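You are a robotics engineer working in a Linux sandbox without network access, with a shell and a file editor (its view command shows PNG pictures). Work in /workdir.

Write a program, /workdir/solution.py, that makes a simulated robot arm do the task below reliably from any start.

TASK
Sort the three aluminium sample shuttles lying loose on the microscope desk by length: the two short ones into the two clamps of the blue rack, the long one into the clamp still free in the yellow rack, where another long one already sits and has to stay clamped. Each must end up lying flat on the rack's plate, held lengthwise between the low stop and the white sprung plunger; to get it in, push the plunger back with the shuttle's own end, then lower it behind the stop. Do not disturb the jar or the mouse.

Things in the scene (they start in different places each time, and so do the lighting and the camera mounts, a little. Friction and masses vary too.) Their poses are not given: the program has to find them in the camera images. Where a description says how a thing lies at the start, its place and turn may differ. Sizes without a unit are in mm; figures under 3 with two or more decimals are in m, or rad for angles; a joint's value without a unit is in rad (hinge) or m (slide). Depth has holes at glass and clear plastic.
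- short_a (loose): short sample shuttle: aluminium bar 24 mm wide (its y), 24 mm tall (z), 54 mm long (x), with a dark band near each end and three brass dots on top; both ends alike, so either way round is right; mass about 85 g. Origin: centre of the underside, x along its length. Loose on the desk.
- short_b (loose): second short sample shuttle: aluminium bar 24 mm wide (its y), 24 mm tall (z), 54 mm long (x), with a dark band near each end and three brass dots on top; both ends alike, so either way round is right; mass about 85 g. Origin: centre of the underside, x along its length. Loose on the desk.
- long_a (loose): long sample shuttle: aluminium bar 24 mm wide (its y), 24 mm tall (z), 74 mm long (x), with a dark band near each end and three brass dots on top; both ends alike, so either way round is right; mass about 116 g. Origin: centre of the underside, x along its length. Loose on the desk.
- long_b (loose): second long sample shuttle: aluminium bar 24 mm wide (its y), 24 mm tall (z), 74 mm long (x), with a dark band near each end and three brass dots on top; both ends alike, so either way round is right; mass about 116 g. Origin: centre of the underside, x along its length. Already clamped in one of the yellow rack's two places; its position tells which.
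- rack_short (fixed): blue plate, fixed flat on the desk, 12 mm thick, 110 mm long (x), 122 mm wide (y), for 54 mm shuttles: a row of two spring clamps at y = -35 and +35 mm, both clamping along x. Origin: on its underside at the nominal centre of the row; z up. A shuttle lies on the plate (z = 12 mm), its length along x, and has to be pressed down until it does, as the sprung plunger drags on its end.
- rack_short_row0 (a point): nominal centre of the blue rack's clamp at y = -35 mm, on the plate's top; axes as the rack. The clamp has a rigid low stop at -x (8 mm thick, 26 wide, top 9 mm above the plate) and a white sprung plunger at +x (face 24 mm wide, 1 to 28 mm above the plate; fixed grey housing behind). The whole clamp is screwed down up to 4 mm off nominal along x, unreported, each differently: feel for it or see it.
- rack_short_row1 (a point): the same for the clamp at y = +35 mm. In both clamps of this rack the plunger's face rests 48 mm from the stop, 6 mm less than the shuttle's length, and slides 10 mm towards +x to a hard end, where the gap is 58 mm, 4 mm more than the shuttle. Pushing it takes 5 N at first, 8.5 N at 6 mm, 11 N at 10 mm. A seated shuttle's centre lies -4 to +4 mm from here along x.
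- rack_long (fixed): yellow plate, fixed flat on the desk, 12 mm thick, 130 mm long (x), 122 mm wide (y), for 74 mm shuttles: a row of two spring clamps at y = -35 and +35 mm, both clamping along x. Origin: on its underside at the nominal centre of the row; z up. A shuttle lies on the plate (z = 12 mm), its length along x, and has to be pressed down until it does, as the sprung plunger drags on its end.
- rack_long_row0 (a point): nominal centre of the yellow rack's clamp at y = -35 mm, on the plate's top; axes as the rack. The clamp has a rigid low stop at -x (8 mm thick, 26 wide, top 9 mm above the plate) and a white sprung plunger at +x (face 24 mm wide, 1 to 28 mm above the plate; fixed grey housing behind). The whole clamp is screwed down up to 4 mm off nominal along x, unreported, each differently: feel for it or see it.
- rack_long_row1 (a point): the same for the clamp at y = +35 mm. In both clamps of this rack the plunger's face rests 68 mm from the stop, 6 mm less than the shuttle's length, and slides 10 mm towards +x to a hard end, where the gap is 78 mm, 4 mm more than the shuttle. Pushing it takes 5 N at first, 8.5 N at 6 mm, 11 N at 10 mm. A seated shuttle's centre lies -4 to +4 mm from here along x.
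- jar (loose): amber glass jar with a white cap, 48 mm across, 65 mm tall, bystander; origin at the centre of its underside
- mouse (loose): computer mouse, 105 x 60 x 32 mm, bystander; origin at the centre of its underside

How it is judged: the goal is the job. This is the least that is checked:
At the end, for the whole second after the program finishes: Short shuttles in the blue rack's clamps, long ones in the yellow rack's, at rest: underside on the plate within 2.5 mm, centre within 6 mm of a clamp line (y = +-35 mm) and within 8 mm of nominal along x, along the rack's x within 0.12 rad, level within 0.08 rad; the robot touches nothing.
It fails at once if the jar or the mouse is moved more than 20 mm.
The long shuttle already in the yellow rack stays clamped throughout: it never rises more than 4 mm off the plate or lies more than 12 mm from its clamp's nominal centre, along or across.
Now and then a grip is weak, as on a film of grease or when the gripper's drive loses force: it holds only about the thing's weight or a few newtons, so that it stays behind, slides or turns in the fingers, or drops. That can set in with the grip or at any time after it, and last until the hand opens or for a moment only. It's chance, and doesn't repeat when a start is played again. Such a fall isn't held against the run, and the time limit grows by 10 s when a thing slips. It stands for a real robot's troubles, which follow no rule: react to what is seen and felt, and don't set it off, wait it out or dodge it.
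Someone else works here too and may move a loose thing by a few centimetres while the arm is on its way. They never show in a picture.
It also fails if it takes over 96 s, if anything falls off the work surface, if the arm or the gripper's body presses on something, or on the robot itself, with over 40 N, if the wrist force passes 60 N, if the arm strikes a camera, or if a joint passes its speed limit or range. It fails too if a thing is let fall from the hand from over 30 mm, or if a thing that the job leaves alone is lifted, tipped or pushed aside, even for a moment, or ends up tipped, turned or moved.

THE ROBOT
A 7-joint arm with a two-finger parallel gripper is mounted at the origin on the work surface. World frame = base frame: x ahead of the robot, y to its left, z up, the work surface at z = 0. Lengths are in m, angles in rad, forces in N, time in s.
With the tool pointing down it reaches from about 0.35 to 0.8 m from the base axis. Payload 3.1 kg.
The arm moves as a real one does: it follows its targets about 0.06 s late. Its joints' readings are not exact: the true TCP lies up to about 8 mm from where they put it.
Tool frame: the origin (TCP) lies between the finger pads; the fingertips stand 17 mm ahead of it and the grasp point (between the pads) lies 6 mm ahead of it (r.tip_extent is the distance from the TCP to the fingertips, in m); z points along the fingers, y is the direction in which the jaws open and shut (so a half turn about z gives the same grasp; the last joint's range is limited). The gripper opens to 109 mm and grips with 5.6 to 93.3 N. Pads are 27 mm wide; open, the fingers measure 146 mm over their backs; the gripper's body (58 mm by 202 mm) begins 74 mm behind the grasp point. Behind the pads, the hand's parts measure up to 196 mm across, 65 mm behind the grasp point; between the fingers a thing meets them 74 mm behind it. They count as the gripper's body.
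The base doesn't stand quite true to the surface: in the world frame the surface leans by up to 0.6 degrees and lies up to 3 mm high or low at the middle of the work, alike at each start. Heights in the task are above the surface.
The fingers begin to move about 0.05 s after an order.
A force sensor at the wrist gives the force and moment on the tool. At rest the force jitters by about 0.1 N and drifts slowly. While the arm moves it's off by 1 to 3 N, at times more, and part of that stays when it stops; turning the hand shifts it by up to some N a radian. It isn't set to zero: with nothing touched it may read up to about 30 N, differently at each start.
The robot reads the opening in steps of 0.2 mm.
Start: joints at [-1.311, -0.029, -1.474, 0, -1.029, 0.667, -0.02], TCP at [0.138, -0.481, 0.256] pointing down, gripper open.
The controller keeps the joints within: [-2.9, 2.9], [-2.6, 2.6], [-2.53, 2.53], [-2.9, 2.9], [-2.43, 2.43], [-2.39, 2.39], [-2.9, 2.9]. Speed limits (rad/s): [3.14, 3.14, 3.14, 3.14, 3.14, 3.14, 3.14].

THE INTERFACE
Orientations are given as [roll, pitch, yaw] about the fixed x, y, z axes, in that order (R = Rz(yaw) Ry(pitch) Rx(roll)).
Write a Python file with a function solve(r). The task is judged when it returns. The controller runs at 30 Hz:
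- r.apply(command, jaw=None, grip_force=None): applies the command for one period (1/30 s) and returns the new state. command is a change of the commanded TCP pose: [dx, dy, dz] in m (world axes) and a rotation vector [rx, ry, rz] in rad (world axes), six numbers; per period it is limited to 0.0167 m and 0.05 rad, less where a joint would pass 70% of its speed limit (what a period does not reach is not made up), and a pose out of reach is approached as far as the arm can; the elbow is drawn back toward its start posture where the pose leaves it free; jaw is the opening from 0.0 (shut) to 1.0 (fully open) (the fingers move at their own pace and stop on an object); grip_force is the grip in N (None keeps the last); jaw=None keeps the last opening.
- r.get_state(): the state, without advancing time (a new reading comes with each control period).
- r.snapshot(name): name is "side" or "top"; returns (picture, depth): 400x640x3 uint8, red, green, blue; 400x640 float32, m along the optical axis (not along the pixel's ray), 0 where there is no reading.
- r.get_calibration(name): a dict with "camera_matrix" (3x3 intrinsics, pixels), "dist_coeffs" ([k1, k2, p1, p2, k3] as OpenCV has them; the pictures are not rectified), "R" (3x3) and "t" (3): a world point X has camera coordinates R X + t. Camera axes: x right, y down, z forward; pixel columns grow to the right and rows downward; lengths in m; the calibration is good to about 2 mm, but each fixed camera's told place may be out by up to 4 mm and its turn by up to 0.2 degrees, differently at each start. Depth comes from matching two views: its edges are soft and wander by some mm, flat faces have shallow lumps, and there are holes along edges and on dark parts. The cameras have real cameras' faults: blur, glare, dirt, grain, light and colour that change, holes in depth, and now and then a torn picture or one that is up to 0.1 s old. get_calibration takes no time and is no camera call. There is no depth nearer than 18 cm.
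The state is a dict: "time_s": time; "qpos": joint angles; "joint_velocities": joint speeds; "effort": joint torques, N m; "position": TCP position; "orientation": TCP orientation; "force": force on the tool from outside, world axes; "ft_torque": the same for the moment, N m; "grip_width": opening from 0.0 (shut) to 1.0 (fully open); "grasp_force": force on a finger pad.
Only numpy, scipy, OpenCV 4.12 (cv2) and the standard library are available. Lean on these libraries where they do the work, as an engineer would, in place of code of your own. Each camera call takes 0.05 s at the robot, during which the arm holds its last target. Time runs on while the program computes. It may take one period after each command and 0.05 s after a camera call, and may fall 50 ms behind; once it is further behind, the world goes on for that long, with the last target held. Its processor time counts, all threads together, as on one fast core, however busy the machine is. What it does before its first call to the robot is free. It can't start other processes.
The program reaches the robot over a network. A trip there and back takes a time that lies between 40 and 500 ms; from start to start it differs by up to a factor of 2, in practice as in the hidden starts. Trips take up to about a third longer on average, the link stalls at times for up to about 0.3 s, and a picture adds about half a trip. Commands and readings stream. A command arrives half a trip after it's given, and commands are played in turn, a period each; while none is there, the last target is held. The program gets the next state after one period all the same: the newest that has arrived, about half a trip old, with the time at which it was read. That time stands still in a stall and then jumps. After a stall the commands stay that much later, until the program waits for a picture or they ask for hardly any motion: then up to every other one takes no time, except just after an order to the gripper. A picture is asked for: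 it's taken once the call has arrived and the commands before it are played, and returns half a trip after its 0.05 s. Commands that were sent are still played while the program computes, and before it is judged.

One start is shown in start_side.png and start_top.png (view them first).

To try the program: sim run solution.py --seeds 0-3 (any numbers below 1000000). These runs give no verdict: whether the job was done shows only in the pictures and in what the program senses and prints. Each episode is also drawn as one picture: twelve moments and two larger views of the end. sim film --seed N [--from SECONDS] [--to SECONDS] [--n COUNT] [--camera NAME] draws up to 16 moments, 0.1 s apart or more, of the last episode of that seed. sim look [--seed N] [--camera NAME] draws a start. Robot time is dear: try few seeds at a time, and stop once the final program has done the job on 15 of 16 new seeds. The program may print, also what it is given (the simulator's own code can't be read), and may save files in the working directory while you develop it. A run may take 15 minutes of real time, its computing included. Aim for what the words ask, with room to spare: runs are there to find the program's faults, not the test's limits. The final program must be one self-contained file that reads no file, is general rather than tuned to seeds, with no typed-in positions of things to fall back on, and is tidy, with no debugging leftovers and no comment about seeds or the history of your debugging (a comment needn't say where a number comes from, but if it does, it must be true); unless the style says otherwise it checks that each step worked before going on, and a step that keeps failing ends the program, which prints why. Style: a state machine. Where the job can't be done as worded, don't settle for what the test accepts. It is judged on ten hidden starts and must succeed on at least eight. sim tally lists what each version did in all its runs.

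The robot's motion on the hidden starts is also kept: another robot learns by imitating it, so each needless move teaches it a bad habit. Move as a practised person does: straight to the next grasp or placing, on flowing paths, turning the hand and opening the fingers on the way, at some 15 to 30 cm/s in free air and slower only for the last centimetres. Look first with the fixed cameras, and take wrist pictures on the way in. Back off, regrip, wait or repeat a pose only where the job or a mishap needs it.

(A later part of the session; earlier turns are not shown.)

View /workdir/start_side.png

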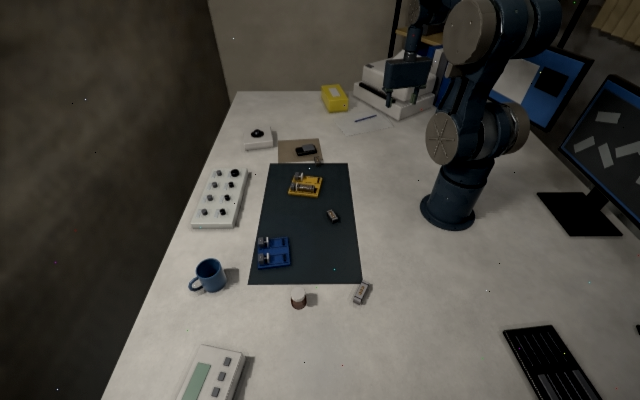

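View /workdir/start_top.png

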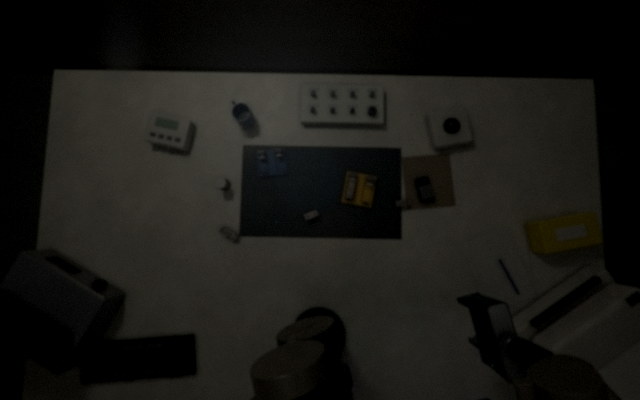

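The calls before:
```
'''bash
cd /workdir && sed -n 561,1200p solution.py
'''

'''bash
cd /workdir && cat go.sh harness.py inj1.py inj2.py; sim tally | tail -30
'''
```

```text
        self.jaw, clear = opening, min(opening - 0.002, self.opening + 0.004)
        for _ in range(30):
            self.step()
            if self.opening > clear:
                return


# ---------------------------------------------------------------- the job

class Job:
    """The state machine. Each state is a method that returns the next state, or None at the end."""

    def __init__(self, robot):
        turns = np.arange(36) * np.pi / 18
        origin = np.zeros(3)
        self.rack_templates = {
            (length, rows): Templates(Rack(length, origin, 0, taken=dict.fromkeys(rows)).boxes(), turns)
            for length, rows in ((LONG, (0,)), (LONG, (1,)), (SHORT, ()))}
        self.shuttle_templates = {
            length: Templates(Shuttle(length, origin, 0).boxes(), turns[:18]) for length in (SHORT, LONG)}
        reach = np.linalg.norm(MAP_XY, axis=-1)
        self.workspace = (reach > 0.30) & (reach < 0.80) & (abs(MAP_XY - [0.54, 0]) < [0.28, 0.50]).all(-1)
        self.robot = robot
        self.top, self.side = Camera(robot, "top", 1.1), Camera(robot, "side", 0.6)
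        self.arm = None
        self.racks, self.loose = {}, []
        self.clutter = np.zeros((0, 3))       # points on everything raised, other than shuttles
        self.shuttle = self.rack = self.row = None        # the shuttle in work and its clamp
        self.hold = TIP + TIP_GAP             # TCP above the held shuttle's underside
        self.ahead = 0.0                      # its centre ahead of the TCP, along the rack
        self.source = None                    # where on the desk it was taken from
        self.surveys = 0

    def run(self):
        state = self.survey
        while state:
            state = state()

    def note(self, text):
        print(f"{self.robot.get_state()['time_s']:5.1f} s  {text}")

    # ---- helpers

    def look(self, count):
        """A side view from the resting arm, which also updates the hand's offset."""
        arm, frames, offsets = self.arm, [], []
        arm.settle()
        while len(frames) < count + 2:
            frames += self.side.shoot(1)
            arm.read(self.robot.get_state())
            offset = View(self.side, frames[-1:]).hand_offset(arm.pos, arm.axes)
            offsets += [] if offset is None else [offset]
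            if offsets and len(frames) >= count and np.ptp(offsets[-2:], axis=0).max() < 0.003:
                break
        if offsets:
            arm.correct(np.median(offsets, 0) * [0.6 if arm.offset.any() else 1, 1, 1])     # x is seen least well
        return frames

    def hand_yaw_at(self, rack):
        return half_turn_nearest(rack.yaw, np.pi + np.arctan2(rack.pos[1], rack.pos[0]))

    def grasp_yaw(self, shuttle, by_ends=False):
        """Of the ways to grasp, the one with least turning before and after, within the last joint's range."""
        neutral = np.pi + np.arctan2(shuttle.pos[1], shuttle.pos[0])
        ways = half_turn_nearest(shuttle.yaw + by_ends * np.pi / 2, neutral) + np.pi * np.array([-1, 0, 1])
        ways = ways[abs(ways - neutral) < 2.5]
        after = neutral if by_ends else self.hand_yaw_at(self.rack)
        return min(ways, key=lambda yaw: abs(yaw - self.arm.pose[3]) + 1.1 * abs(yaw - after))

    def obstacles(self):
        """Points on top of everything but the shuttle in work."""
        others = [b for s in self.loose if s is not self.shuttle for b in s.boxes()]
        others += [b for rack in self.racks.values() for b in rack.boxes() if b.paint != "plate"]
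        tops = [b.centre + b.axes @ np.multiply(b.half, (x, y, 1))
                for b in others for x in (-1, -0.5, 0, 0.5, 1) for y in (-1, 0, 1)]
        return np.vstack([self.clutter, *tops])

    def clear_height(self, start, end):
        """The height at which a shuttle or the fingertips pass safely from start to end."""
        points, way = self.obstacles(), (end - start)[:2]
        share = ((points[:, :2] - start[:2]) @ way / (way @ way + 1e-9)).clip(0, 1)
        near = np.linalg.norm(points[:, :2] - start[:2] - share[:, None] * way, axis=1) < 0.065
        return points[near, 2].max(initial=BAR) + 0.020

    def in_sight(self, pos, yaw, boxes):
        """Whether the side camera sees the boxes past the hand."""
        cover = self.side.render(self.side.window(boxes, 4), hand_boxes(pos, yaw))[1]
        return cover[..., 0].min() > 0.5

    def viewpoint(self, target, yaw, boxes):
        """The last point on the way to target from which the hand doesn't hide the boxes."""
        back = at_height(self.arm.pose[:3] - target, 0)
        distance = np.linalg.norm(back) + 1e-9
        lowest = self.clear_height(self.arm.pose[:3], target) + TIP + 0.015
        options = [(d, z) for d in np.arange(0, min(distance, 0.13), 0.025) for z in lowest + np.arange(0, 0.17, 0.02)]
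        for d, z in sorted(options, key=lambda option: option[0] + 1.2 * option[1]):
            pos = at_height(target + back * d / distance, z)
            if self.in_sight(pos, yaw, boxes):
                break
        return pos

    def stand_back(self, regions):
        """Lift the empty hand and move it the least that shows the side camera each list of boxes."""
        arm = self.arm
        moves = [np.array([x, y, 0]) for x in np.arange(-0.24, 0.13, 0.04) for y in (0, -0.08, -0.16)]
        for move in sorted(moves, key=lambda m: np.linalg.norm(m) + 0.5 * max(m[0], 0)):
            stop = at_height(arm.pose[:3] + move, 0.14)
            if 0.35 < np.linalg.norm(stop[:2]) < 0.76 and all(self.in_sight(stop, arm.pose[3], r) for r in regions):
                arm.glide(self.rise_towards(stop), (stop, arm.pose[3], FAST))
                return
        self.swing_aside()

    def swing_aside(self, point=None):
        """Swing the arm out of both cameras' view of the point, or of all the work."""
        furthest = np.arctan2(START_TCP[1], START_TCP[0])
        bearing = furthest if point is None else max(furthest, np.arctan2(point[1], point[0]) - 0.8)
        stop = turn(bearing) @ [0.48, 0, 0.16 if bearing > -0.9 else START_TCP[2]]
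        self.arm.glide(self.rise_towards(stop), (stop, np.clip(self.arm.pose[3], bearing + 1.6, bearing + 4.7), FAST))

    def finger_places(self, shuttle, yaw):
        """Where along the shuttle to grasp, how wide to open and how high to keep the fingertips."""
        points = (self.obstacles() - shuttle.pos) @ turn(yaw)
        points = points[abs(points[:, 1]) > BAR / 2 + 0.002]
        options = []
        for slide in np.arange(-3, 4) / 3 * (shuttle.length / 2 - 0.007):
            for opening in (OPEN_TO_GRASP, 0.048, 0.040):
                reach = np.array([PAD_WIDTH / 2, opening / 2 + FINGER_THICKNESS]) + 0.004
                under = (abs(points[:, :2] - [slide, 0]) < reach).all(1)
                gap = max(TIP_GAP, points[under, 2].max(initial=0) + 0.003)
                cost = gap + 0.7 * abs(slide) - 0.1 * opening + 0.02 * shuttle.missed.count(slide)
                options.append((cost, slide, opening, min(gap, 0.014)))
        return min(options)[1:]

    def free_spot(self, start, yaw):
        """A place on the desk near start for the held shuttle, and the highest thing on the way there."""
        points = self.obstacles()
        spots = MAP_XY[::3, ::3][self.workspace[::3, ::3]]
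        spots = spots[(abs(np.linalg.norm(spots, axis=1) - 0.54) < 0.16) & (abs(spots[:, 1]) < 0.40)]
        spots = spots[np.isinf(cKDTree(points[:, :2]).query(spots, distance_upper_bound=0.06)[0])]
        if self.source is not None and self.shuttle.upright:
            spots = np.vstack([spots, self.source[:2]])
        spots = spots[np.argsort(np.linalg.norm(spots - start[:2], axis=1))]
        if not self.shuttle.upright:
            roomy = (xy for xy in spots[::2] if self.room_to_roll(at_height(xy, 0), yaw, points[::2]))
            spots = list(islice(roomy, 3)) or spots
        per_footprint = turn(yaw)[:2, :2] / [self.shuttle.length / 2 + 0.008, 0.040]
        tree = cKDTree(points[:, :2] @ per_footprint)

        def highest_on_the_way(spot):
            passed = tree.query_ball_point(np.linspace(start[:2], spot, 8) @ per_footprint, 1.0, p=np.inf)
            return points[np.concatenate(passed).astype(int), 2].max(initial=0)

        spot = min(spots[:30], key=lambda xy: np.linalg.norm(xy - start[:2]) + 2 * highest_on_the_way(xy))
        return spot, highest_on_the_way(spot)

    def room_to_roll(self, pos, yaw, points):
        """Whether the hand can lean both ways over a shuttle lying there, among the obstacle points."""
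        for tilt in (-ROLL_TILT, ROLL_TILT):
            up = turn(yaw + np.pi / 2, tilt)[:, 2]
            if not 0.30 < np.linalg.norm((pos + 0.35 * up)[:2]) < 0.76:
                return False
            for box in hand_boxes(at_height(pos, BAR / 2) + TIP * up, yaw + np.pi / 2, tilt, JAW_SPAN)[:2]:
                if (abs((points - box.centre) @ box.axes) < np.add(box.half, 0.008)).all(1).any():
                    return False
        return True

    def rise_towards(self, pos):
        """A leg straight up, far enough to set off for pos."""
        here = self.arm.pose
        return at_height(here, max(here[2], self.clear_height(here[:3], pos) + self.hold)), here[3], MEDIUM, here[4]

    def find(self, view, shuttle, radius):
        """The shuttle as seen within radius of its last known place, on the desk or on a rack, or None."""
        others = [thing for thing in self.loose if thing is not shuttle]
        plan = view.plan(0.022, [thing.boxes() for thing in [*self.racks.values(), *others]])
        distance = np.linalg.norm(MAP_XY - shuttle.pos[:2], axis=-1)
        allowed = self.workspace & (distance < radius)
        if np.isfinite(radius):
            for other in others:
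                allowed &= distance < np.linalg.norm(MAP_XY - other.pos[:2], axis=-1)
        templates = self.shuttle_templates[shuttle.length]
        mismatch, pos, yaw = templates.search(*plan, allowed & (distance < 0.01))
        if mismatch > 0.14:
            mismatch, pos, yaw = templates.search(*plan, allowed)
        if mismatch > (0.40 if np.isfinite(radius) else 0.25):
            return None
        guess = Shuttle(shuttle.length, pos, yaw)
        around = [b for rack in self.racks.values() if rack.covers(pos[:2], 0.05) for b in rack.boxes()]
        on_rack = any(rack.covers(corners(guess.boxes())[:, :2], -0.003).any() for rack in self.racks.values())

        def refine(start, on_desk):
            for _ in range(2):
                start = view.fit_shuttle(start, around, on_desk)
            return start

        found = refine(guess, True)
        if found.near(shuttle) and not on_rack:
            return found
        fits = [found] + [refine(replace(guess, yaw=other), True) for other in (yaw - 0.5, yaw + 0.5)]
        if np.linalg.norm((pos - shuttle.pos)[:2]) < 0.02:
            fits.append(refine(replace(shuttle, pos=at_height(shuttle.pos, 0), pitch=0), True))
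        if on_rack:
            sight = view.camera.eye - pos
            raised = refine(replace(guess, pos=pos + sight * PLATE / sight[2]), False)
            fits += [raised] if raised.pos[2] > 0.004 else []
        window = view.camera.window(guess.boxes(), 6)
        errors = [view.height_error(window, fit.boxes() + around) for fit in fits]
        return fits[np.argmin(errors)] if min(errors) < 0.9 * view.height_error(window, around) else None

    def seated(self, view, rack, row):
        """Whether the view shows a shuttle lying flat in that clamp."""
        around = replace(rack, taken={**rack.taken, row: None}).boxes(without=row)
        seen = view.fit_shuttle(Shuttle(rack.length, rack.seat(row), rack.yaw), around, on_desk=False)
        window = view.camera.window(seen.boxes(), 1)
        error = view.height_error(window, seen.boxes() + around) / (view.height_error(window, around) + 1e-9)
        off = (seen.pos - rack.seat(row)) @ turn(rack.yaw)
        return (error < 0.7 and -0.0045 < off[0] < 0.008 and abs(off[1]) < 0.0085 and off[2] < 0.005
                and abs(seen.yaw - rack.yaw) < 0.2 and abs(seen.pitch) < 0.25)

    def take(self):
        """The state that lays hands on the shuttle."""
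        shuttle = self.shuttle
        if shuttle.upright is False and self.room_to_roll(shuttle.pos, shuttle.yaw, self.obstacles()):
            return self.roll
        return self.grasp

    def slipping(self):
        """Whether the grip has failed. While the jaws have the shuttle, its place follows the hand's."""
        if self.arm.holding:
            self.shuttle.move_to(Shuttle(self.shuttle.length, self.arm.pos - UP * self.hold, self.arm.pose[3]))
        return not self.arm.firm

    def bumped(self):
        """Whether the fingers have come down on something near the desk."""
        return self.arm.pos[2] < TIP + BAR + 0.015 and self.arm.force[2] > 7

    def retry(self, why, state):
        self.shuttle.tries += 1
        self.note(why)
        if self.shuttle.tries >= MAX_TRIES:
            raise Failure(f"{why}, after {MAX_TRIES} tries at this shuttle")
        return state

    # ---- states

    def survey(self):
        """Find both racks and the three shuttles with both cameras."""
        self.surveys += 1
        views = []
        for camera in (self.top, self.side):
            frames = camera.shoot(3)
            if self.surveys == 1:
                camera.level(frames)
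            views.append(View(camera, frames))
        top, side = views

        things, allowed, worst = [], self.workspace.copy(), 0
        plan = top.plan(0.015)
        for length in (LONG, SHORT):
            matches = [(*t.search(*plan, allowed), rows) for (size, rows), t in self.rack_templates.items()
                       if size == length]
            mismatch, pos, yaw, rows = min(matches, key=lambda m: m[0])
            things.append(Rack(length, pos, yaw, taken=dict.fromkeys(rows)))
            allowed &= ~things[-1].covers(MAP_XY, 0.008)
            worst = max(worst, mismatch)
        plan, missing = top.plan(0.022), [SHORT, SHORT, LONG]
        while missing:
            matches = [(*self.shuttle_templates[size].search(*plan, allowed), size) for size in set(missing)]
            mismatch, pos, yaw, length = min(matches, key=lambda m: m[0])
            missing.remove(length)
            things.append(Shuttle(length, pos, yaw))
            allowed &= ~things[-1].covers(MAP_XY, 0.010)
            worst = max(worst, mismatch)
        if worst > 0.28:
            if self.surveys >= MAX_TRIES:
                raise Failure("cannot find both racks and all three shuttles")
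            return self.survey

        def refine(view, thing):
            return (view.fit_rack if isinstance(thing, Rack) else view.fit_shuttle)(thing)

        above = [refine(top, thing) for thing in things]
        aside = [refine(side, thing) for thing in above]
        to_side = register(*(np.array([t.pos[:2] for t in seen]) for seen in (above, aside)),
                           np.array([1, 1, 0.4, 0.4, 0.4]))
        points = top.points((top.depth > 0) & (cv2.erode(top.height, np.ones((2, 2))) > 0.007))
        keep = (points[:, 2] < 0.12) & (abs(points[:, :2] - [0.54, 0]) < [0.32, 0.54]).all(1)
        for thing, a, b in zip(things, above, aside):
            thing.pos = at_height(0.6 * to_side(a.pos[None, :2])[0] + 0.4 * b.pos[:2], 0)
            thing.yaw = 0.7 * a.yaw + 0.3 * b.yaw
            if isinstance(thing, Rack):
                thing.shifts = tuple(np.mean([a.shifts, b.shifts], 0))
                self.racks[thing.length] = thing
            else:
                keep &= ~a.covers(points[:, :2], 0.012)
                self.loose.append(thing)
        self.clutter = np.c_[to_side(points[keep, :2]), points[keep, 2]]
        # From here on the top camera, too, reports places as the side camera sees them.
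        self.top.eye = self.top.eye + at_height(np.mean([t.pos - a.pos for t, a in zip(things, above)], 0), 0)
        self.arm = Arm(self.robot, self.side)
        return self.choose

    def choose(self):
        """Take the shuttle and clamp that begin the shortest tour."""
        if not self.loose:
            return self.inspect
        free = [(rack, row) for rack in self.racks.values() for row in (0, 1) if row not in rack.taken]

        def tour_length(tour):
            stops = [self.arm.pose[:3]] + [p for shuttle, (rack, row) in tour for p in (shuttle.pos, rack.seat(row))]
            return np.linalg.norm(np.diff(stops, axis=0), axis=1).sum()

        tours = [list(zip(shuttles, clamps)) for shuttles in permutations(self.loose) for clamps in permutations(free)]
        tours = [t for t in tours if all(shuttle.length == rack.length for shuttle, (rack, _) in t)]
        self.shuttle, (self.rack, self.row) = min(tours, key=tour_length)[0]
        self.source = self.shuttle.pos
        return self.approach

    def approach(self):
        """Fly towards the shuttle and, just short of it, check that it is still there."""
        arm, shuttle = self.arm, self.shuttle
        yaw = self.grasp_yaw(shuttle)
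        stop = self.viewpoint(shuttle.pos, yaw, shuttle.boxes())
        rise = self.rise_towards(stop)

        def open_when_clear():
            if arm.pos[2] > rise[0][2] - 0.015:
                arm.jaw = OPEN_TO_GRASP

        arm.glide(rise, (stop, yaw, FAST), each=open_when_clear)
        frames = self.look(1)
        seen = self.find(View(self.side, frames), shuttle, 0.08)
        if seen and seen.near(shuttle):
            return self.take()
        seen = self.find(View(self.side, frames + self.side.shoot(2)), shuttle, 0.08)
        if not seen:
            return self.retry("the shuttle is not where it was", self.search)
        if not seen.near(shuttle):
            self.note("the shuttle has moved")
            shuttle.move_to(seen)
        return self.take()

    def grasp(self):
        """Come down on the shuttle with the fingers clear of its neighbours, and close."""
        arm, shuttle = self.arm, self.shuttle
        yaw = self.grasp_yaw(shuttle)
        slide, opening, gap = self.finger_places(shuttle, yaw)
        arm.jaw, self.hold = opening, TIP + gap
        spot = shuttle.pos + turn(yaw)[:, 0] * slide
        above = at_height(spot, max(self.clear_height(arm.pose[:3], spot) - 0.006, spot[2] + BAR + 0.012) + TIP)
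        down = spot + UP * self.hold
        speed = FAST if np.linalg.norm(above - arm.pose[:3]) > 0.12 else MEDIUM
        arm.tare()
        if shuttle.on_desk and gap == TIP_GAP:
            arrived = arm.glide((above, yaw, speed), (spot + UP * (TIP + BAR + 0.012), yaw, MEDIUM),
                                (spot + UP * (TIP + BAR - 0.008), yaw, 0.04), (down, yaw, SLOW), bump=self.bumped)
            arm.settle(0.003, 0.03)
        else:
            arm.glide((above + UP * 0.006, yaw, speed))
            arm.settle()
            if arm.feel(-UP, 6.0, arm.pos[2] - down[2] - 0.003, 0.035, 0.005, line=down):
                arm.shift(arm.pos + UP * 0.002)
            arrived = arm.pos[2] < spot[2] + TIP + BAR - 0.005
        if not arrived or not arm.grip(BAR):
            shuttle.missed += [] if shuttle.on_desk else [slide]
            arm.let_go(opening)
            return self.retry("the grasp missed", self.search)
        self.source = shuttle.pos if shuttle.on_desk else None
        self.ahead = -slide * np.sign(np.cos(self.hand_yaw_at(self.rack) - self.rack.yaw))
        if not shuttle.on_desk:
            return self.lift_off
        return self.carry if shuttle.upright and abs(slide) < 0.011 else self.set_down

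    def carry(self):
        """Bring the shuttle to its clamp, a little short of the plunger."""
        arm, rack = self.arm, self.rack
        yaw = self.hand_yaw_at(rack)
        ready = rack.seat(self.row) - rack.along * (PLUNGER_REST + 0.012 + self.ahead)
        ready += UP * (PUSH_HEIGHT + 0.004 + self.hold)
        rise = self.rise_towards(ready)
        over = at_height(ready - rack.along * 0.012, rise[0][2])
        if not arm.glide(rise, (over, yaw, FAST), (ready, yaw, 0.08), abort=self.slipping,
                         bump=lambda: np.linalg.norm(arm.pos - ready) < 0.035 and arm.force[2] > 9):
            return self.retry("the shuttle slipped", self.set_down if arm.holding else self.search)
        self.look(2)
        return self.push

    def push(self):
        """Press the plunger back to its hard end with the shuttle's end."""
        arm, rack = self.arm, self.rack
        arm.tare()
        end = rack.seat(self.row) + rack.along * (PLUNGER_SPARE - self.ahead) + UP * (PUSH_HEIGHT + self.hold)
        free_until = arm.pos

        def watch():
            nonlocal free_until
            if -arm.force @ rack.along < 2.5:
                free_until = arm.pos
            return self.slipping() or abs(arm.force[2]) > 15

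        reached = arm.feel(rack.along, 14.0, (end - arm.pos) @ rack.along + 0.013, 0.035, 0.0145,
                           line=end, abort=watch)
        stroke = (arm.pos - free_until) @ rack.along
        if not reached or abs(stroke - PLUNGER_REST - PLUNGER_SPARE - 0.0005) > 0.002:
            return self.retry("the plunger did not go back as it should", self.back_off)
        return self.lower

    def lower(self):
        """Press the shuttle down on the plate and ease it back until the stop takes the spring's load."""
        arm, rack = self.arm, self.rack
        across = turn(rack.yaw)[:, 1]
        line = arm.pos - rack.along * 0.0016
        line += across * ((rack.seat(self.row) - line) @ across)
        arm.shift(arm.pose[:3] + rack.along * ((line - arm.pose[:3]) @ rack.along + SPRING * GIVE) - UP * 0.002, 6)

        def above_plate():
            return arm.pos[2] - self.hold - PLATE

        def watch():
            if above_plate() < STOP_HEIGHT / 2:
                arm.grip_force = SEATING_GRIP
            return self.slipping() or -arm.force @ rack.along < 0.7 * SPRING

        pressed = arm.feel(-UP, 12.0, above_plate() + 0.005, 0.025, 0.0022, line=line, abort=watch)
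        if pressed and above_plate() < STOP_HEIGHT / 2:
            arm.shift(at_height(arm.pose, arm.pos[2] - 0.0005) - rack.along * 0.002, 2)
            if arm.feel(-rack.along, -1.5, 0.006, 0.035, 0.005):
                return self.release
        if above_plate() >= STOP_HEIGHT / 2:
            return self.retry("the shuttle did not go down behind the stop", self.back_off)
        arm.let_go()
        return self.retry("the shuttle could not be felt in its seat", self.search)

    def release(self):
        """Open the jaws on the seated shuttle."""
        self.arm.let_go()
        return self.record

    def record(self):
        """Book the clamp as filled."""
        self.loose.remove(self.shuttle)
        self.rack.taken[self.row] = self.shuttle
        self.note(f"a {self.shuttle.length * 1000:.0f} mm shuttle is clamped")
        return self.choose

    def back_off(self):
        """Draw back from the plunger gently: the jaws may have closed on it if the shuttle has gone."""
        arm = self.arm
        arm.grip_force = GRIP_FORCE
        arm.shift(arm.pos + UP * 0.001 - self.rack.along * 0.002, 6)
        stuck = arm.feel(-self.rack.along, 8.0, 0.020, 0.05, 0.012)
        if stuck or not arm.holding:
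            arm.let_go()
            return self.search
        return self.set_down

    def lift_off(self):
        """Lift a shuttle off a rack gently: the jaws may have closed on a clamp instead."""
        if self.arm.feel(UP, 14.0, 0.008, 0.03, 0.0035):
            self.arm.let_go()
            return self.retry("the shuttle does not come off the rack", self.search)
        return self.set_down

    def set_down(self):
        """Put a badly held shuttle on a free piece of desk close by, to take it afresh."""
        arm, start, yaw = self.arm, self.arm.pos, self.arm.pose[3]
        spot, highest = self.free_spot(start, yaw)
        low = self.hold + 0.020               # leaves room for a shuttle that has slid down or turned
        height = max(start[2], highest + low)

        def lost():
            return self.slipping() and not arm.holding

        if arm.glide((at_height(start, height), yaw, MEDIUM), (at_height(spot, height), yaw, MEDIUM),
                     (at_height(spot, low), yaw, SLOW), abort=lost, bump=lambda: arm.force[2] > 9):
            arm.settle()
            arm.tare()
            arm.feel(-UP, 4.0, arm.pos[2] - TIP - 0.006, 0.03, 0.004, abort=lost)
            self.source = at_height(spot, 0) if arm.holding else None
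        arm.let_go(OPEN_TO_GRASP)
        return self.search

    def search(self):
        """Look for a shuttle that has left the hand: first nearby, then all over the desk."""
        arm, shuttle = self.arm, self.shuttle
        if not arm.holding:
            arm.jaw = OPEN_TO_RELEASE
        self.stand_back([[Box(at_height(shuttle.pos, 0.02), (0.06, 0.06, 0.02), np.eye(3), "region")]])
        view = View(self.side, self.look(4))
        if self.rack.covers(shuttle.pos[:2], 0) and self.seated(view, self.rack, self.row):
            return self.press_home
        seen = self.find(view, shuttle, 0.15) or self.find(view, shuttle, np.inf)
        if not seen:
            self.swing_aside()
            view = View(self.top, self.top.shoot(4))
            seen = self.find(view, shuttle, np.inf)
        if not seen:
            return self.retry("the shuttle is nowhere to be seen", self.search)
        if self.source is None or np.linalg.norm(seen.pos - self.source) > 0.015:
            shuttle.upright = None
            if shuttle.roll_back is None:
                origin = self.rack.pos if self.source is None else self.source
                shuttle.roll_back = at_height(seen.pos - origin, 0)
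        shuttle.move_to(seen)
        if shuttle.on_desk and shuttle.upright is None:
            if view.brass(shuttle) < DOTS_SEEN[view.camera.name]:
                return self.check_upright
            shuttle.upright = True
        return self.take()

    def check_upright(self):
        """Look from above for the brass dots."""
        shuttle = self.shuttle
        self.swing_aside(shuttle.pos)
        view = View(self.top, self.top.shoot(4))
        seen = self.find(view, shuttle, 0.06)
        if not seen:
            return self.retry("the shuttle is not where it was", self.search)
        shuttle.move_to(seen)
        shuttle.upright = bool(view.brass(seen) >= DOTS_SEEN["top"])
        return self.take() if shuttle.upright else self.retry("the shuttle is not upright", self.take())

    def roll(self):
        """Take the shuttle by its ends, lean it past its edge and let it tip onto the next face."""
        arm, shuttle = self.arm, self.shuttle
        yaw = self.grasp_yaw(shuttle, by_ends=True)
        tilt = np.copysign(ROLL_TILT, turn(yaw)[:, 0] @ shuttle.roll_back)
        shuttle.roll_back = turn(yaw)[:, 0] * np.sign(tilt)

        def leg(height, lean, speed):
            return at_height(shuttle.pos, height) + TIP * turn(yaw, lean)[:, 2], yaw, speed, lean

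        arm.jaw = opening = min(JAW_SPAN, shuttle.length + 0.04)
        above = max(self.clear_height(arm.pose[:3], shuttle.pos), BAR + 0.03)
        arm.tare()
        arrived = arm.glide(leg(above, -tilt, FAST), leg(BAR + 0.018, -tilt, MEDIUM),
                            leg(BAR / 2 + 0.001, -tilt, 0.04), bump=self.bumped)
        arm.settle(0.003, 0.03)
        if arrived and arm.grip(shuttle.length):
            arm.glide(leg(BAR, -tilt / 2, SLOW), leg(BAR, tilt / 2, SLOW), leg(0.021, tilt, SLOW))
            arm.settle()
            arm.tare()
            arm.feel(-UP, 3.0, 0.007, 0.02, 0.003)
        arm.let_go(opening)
        shuttle.upright = None
        return self.check_upright

    def press_home(self):
        """Press with closed fingers on a shuttle that was left in its clamp before it was felt to be down."""
        arm, yaw = self.arm, self.hand_yaw_at(self.rack)
        top = self.rack.seat(self.row) + UP * (BAR + TIP)
        arm.jaw = 0.0
        arm.glide((top + UP * 0.035, yaw, MEDIUM), (top + UP * 0.010, yaw, MEDIUM))
        arm.settle()
        arm.tare()
        pressed = arm.feel(-UP, 15.0, 0.016, 0.025, 0.0035, line=top)
        self.hold, proud = TIP + TIP_GAP, arm.pos[2] - top[2]
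        if pressed and proud < 0.004:
            return self.record
        self.shuttle.move_to(Shuttle(self.shuttle.length, self.rack.seat(self.row) + UP * proud, self.rack.yaw))
        arm.glide(self.rise_towards(top))
        return self.retry("the shuttle cannot be pressed down", self.grasp)

    def inspect(self):
        """Stand back and check every shuttle that was put in."""
        self.stand_back([rack.boxes() for rack in self.racks.values()])
        frames = self.side.shoot(3)
        for rack in self.racks.values():
            for row, shuttle in rack.taken.items():
                if shuttle is None or self.seated(View(self.side, frames), rack, row):
                    continue
                frames += self.side.shoot(3)
                if not self.seated(View(self.side, frames), rack, row):
                    del rack.taken[row]
                    self.loose.append(shuttle)
                    self.shuttle, self.rack, self.row = shuttle, rack, row
                    shuttle.move_to(Shuttle(rack.length, rack.seat(row), rack.yaw))
                    return self.retry("a shuttle does not lie right in its clamp", self.search)
        self.note("all shuttles are clamped")
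        return None


def solve(r):
    try:
        Job(r).run()
    except Failure as failure:
        print(f"stopped: {failure}")
```

```text
cat solution.py harness.py $2 > dev.py; sim run dev.py --seeds $1

# ======== development harness
import pickle as _pk, os as _os, time as _tm
class _Rec:
    def __init__(s,r): s.r=r; s.log=[]; s.shots=[]; s.job=None; s.name=''; s.hook=None
    def apply(s,c,jaw=None,grip_force=None):
        if s.hook: jaw,grip_force=s.hook(s,jaw,grip_force)
        st=s.r.apply(c,jaw=jaw,grip_force=grip_force); a=s.job.arm
        s.log.append((s.name,st,a.pose.copy(),a.offset.copy(),a.zero.copy(),a.to_desk(st['position']))); return st
    def snapshot(s,n):
        f=s.r.snapshot(n); s.shots.append((s.name,n,s.r.get_state(),f)); return f
    def __getattr__(s,k): return getattr(s.r,k)
_seated=Job.seated
def _s2(self,view,rack,row):
    around = replace(rack, taken={**rack.taken, row: None}).boxes(without=row);keep=[];fs=view.fit_shuttle
    view.fit_shuttle=lambda *a,**k:(keep.append(fs(*a,**k)),keep[-1])[1]
    ok=_seated(self,view,rack,row);view.fit_shuttle=fs;e=keep[0]
    print('  SEAT',ok,rack.length,row,((e.pos-rack.seat(row))@turn(rack.yaw)*1e3).round(1),round(e.yaw-rack.yaw,2),round(e.pitch,2));return ok
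Job.seated=_s2
_br=View.brass
def _b2(self,sh):
    b=_br(self,sh)
    if sh.on_desk:print('  brass',self.camera.name,round(b,3),sh.pos.round(3),round(sh.yaw,2))
    return b
View.brass=_b2
def solve(r):
    R=_Rec(r); J=Job(R); R.job=J; R.hook=globals().get('HOOK'); ev=[]
    st=J.survey; line=''
    try:
        while st:
            R.name=st.__name__; t=r.get_state()['time_s']
            line+=f' {R.name}@{t:.1f}'
            st=st()
            if J.arm and J.rack:
                d=(J.arm.pos-J.rack.seat(J.row)-UP*J.hold)@turn(J.rack.yaw)
                ev.append((R.name,r.get_state()['time_s'],d,J.arm.offset.copy(),J.arm.force,J.rack.length,J.row,J.shuttle.pos.copy()))
                if R.name=='grasp': line+=f'(yaw {J.arm.pose[3]-np.pi:.2f})'
                if R.name in('push','lower'): line+=str((d*1e3).round(1))
                if R.name in('record',): line+='\n'
    except Failure as e: print('STOPPED',e)
    print(line); print('END',r.get_state()['time_s'])
    if J.arm and st is None:
        R.name='park'; J.arm.glide((at_height(J.arm.pose,.2),J.arm.pose[3],FAST),(np.array([.2,-.45,.25]),2.,FAST))
        for n in('top','side'):
            fr=[R.snapshot(n) for i in range(4)]
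            if n=='top':
                v=View(J.top,fr)
                for q in J.racks.values():
                    q2=v.fit_rack(q)
                    for row in q.taken:
                        z=v.fit(lambda p:Shuttle(q.length,at_height(p,PLATE),p[2]/.03),[*q2.seat(row)[:2],q2.yaw*.03],q2.boxes(without=row))
                        print('TOP',q.length,row,'pre' if q.taken[row] is None else 'put',((at_height(z,PLATE)-q2.seat(row))@turn(q2.yaw)*1e3).round(1)[:2],round(z[2]/.03-q2.yaw,3),'brass',round(100*v.brass(Shuttle(q.length,at_height(z,PLATE),z[2]/.03)),1))
    import zlib
    def pack(f):
        im=np.zeros_like(f[0]);im[40:350,140:520]=f[0][40:350,140:520];d=np.zeros((400,640),np.uint16);d[40:350,140:520]=(f[1][40:350,140:520].clip(0,6)*1e4).round();return im,d
    k=10
    while _os.path.exists(f'data/r{k}.pkl'):k+=1
    print('saved',k);fh=open(f'data/r{k}.pkl','wb')
    fh.write(zlib.compress(_pk.dumps(dict(log=R.log,shots=[(a,n,s,pack(f)) for a,n,s,f in R.shots],ev=ev,cal={n:r.get_calibration(n) for n in('top','side')},racks=[(q.length,q.pos,q.yaw,q.shifts) for q in J.racks.values()])),1));fh.close()

def HOOK(s,jaw,gf):
    J=s.job;a=J.arm;st=s.__dict__.setdefault('inj',dict(n=0,left=0,done=set()))
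    if st['left']>0:
        st['left']-=1;return .3,gf
    if s.name=='carry' and id(J.shuttle) not in st['done'] and st['n']<2 and a.state['time_s']<40:
        dist=np.linalg.norm((a.pose[:3]-J.rack.seat(J.row))[:2]);gone=np.linalg.norm((a.pose[:3]-J.source)[:2])
        if gone>.07:
            st['done'].add(id(J.shuttle));st['n']+=1;st['left']=4;print('INJECT drop',round(a.state['time_s'],1),round(dist,3))
    return jaw,gf

def HOOK(s,jaw,gf):
    J=s.job;a=J.arm;st=s.__dict__.setdefault('inj',dict(left=0,done=set(),mode=None))
    if st['mode'] is None: st['mode']=MODE;print('MODE',st['mode'])
    if st['left']>0:
        st['left']-=1;return .235,gf
    n=3-len(J.loose);fire=False
    if n not in st['done'] and J.rack:
        dist=np.linalg.norm((a.pose[:3]-J.rack.seat(J.row))[:2]);z=a.pos[2]-J.hold-PLATE
        if st['mode']==0: fire=(n==0 and s.name=='lower' and z<.0055) or (n==1 and s.name=='push' and -a.force@J.rack.along>7)
        else: fire=(n==0 and s.name=='carry' and dist<.04) or (n==2 and s.name=='carry' and np.linalg.norm((a.pose[:3]-J.source)[:2])>.05)
    if fire: st['done'].add(n);st['left']=6;print('INJECT',s.name,round(a.state['time_s'],1))
    return jaw,gf
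versions 1-1: 10 runs
version 2, exp1.py: 3 runs, on seeds 0-2; peak wrist force 13 N, highest fall 0 mm, largest shift of a thing to be left alone 0 mm
version 3, exp2.py: 1 runs, on seeds 0; peak wrist force 20 N, highest fall 0 mm, largest shift of a thing to be left alone 0 mm
version 4, dev.py: 1 runs, on seeds 0; peak wrist force 7 N, highest fall 0 mm, largest shift of a thing to be left alone 0 mm
version 5, dev.py: 1 runs, on seeds 0; peak wrist force 30 N, highest fall 0 mm, largest shift of a thing to be left alone 0 mm
version 6, dev.py: 4 runs, on seeds 1-4; peak wrist force 27 N, highest fall 0 mm, largest shift of a thing to be left alone 0 mm
version 7, dev.py: 6 runs, on seeds 4-9; peak wrist force 27 N, highest fall 0 mm, largest shift of a thing to be left alone 0 mm
version 8, dev.py: 4 runs, on seeds 10-13; peak wrist force 60 N, highest fall 49 mm, largest shift of a thing to be left alone 0 mm
version 9, dev.py: 1 runs, on seeds 10; peak wrist force 2 N, highest fall 0 mm, largest shift of a thing to be left alone 0 mm
version 10, dev.py: 4 runs, on seeds 10-13; peak wrist force 27 N, highest fall 43 mm, largest shift of a thing to be left alone 0 mm
version 11, dev.py: 4 runs, on seeds 12-15; peak wrist force 60 N, highest fall 14 mm, largest shift of a thing to be left alone 0 mm
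version 12, dev.py: 1 runs, on seeds 13; peak wrist force 24 N, highest fall 7 mm, largest shift of a thing to be left alone 0 mm
version 13, dev.py: 3 runs, on seeds 16-18; peak wrist force 26 N, highest fall 42 mm, largest shift of a thing to be left alone 0 mm
The program as it stands hasn't run.
```

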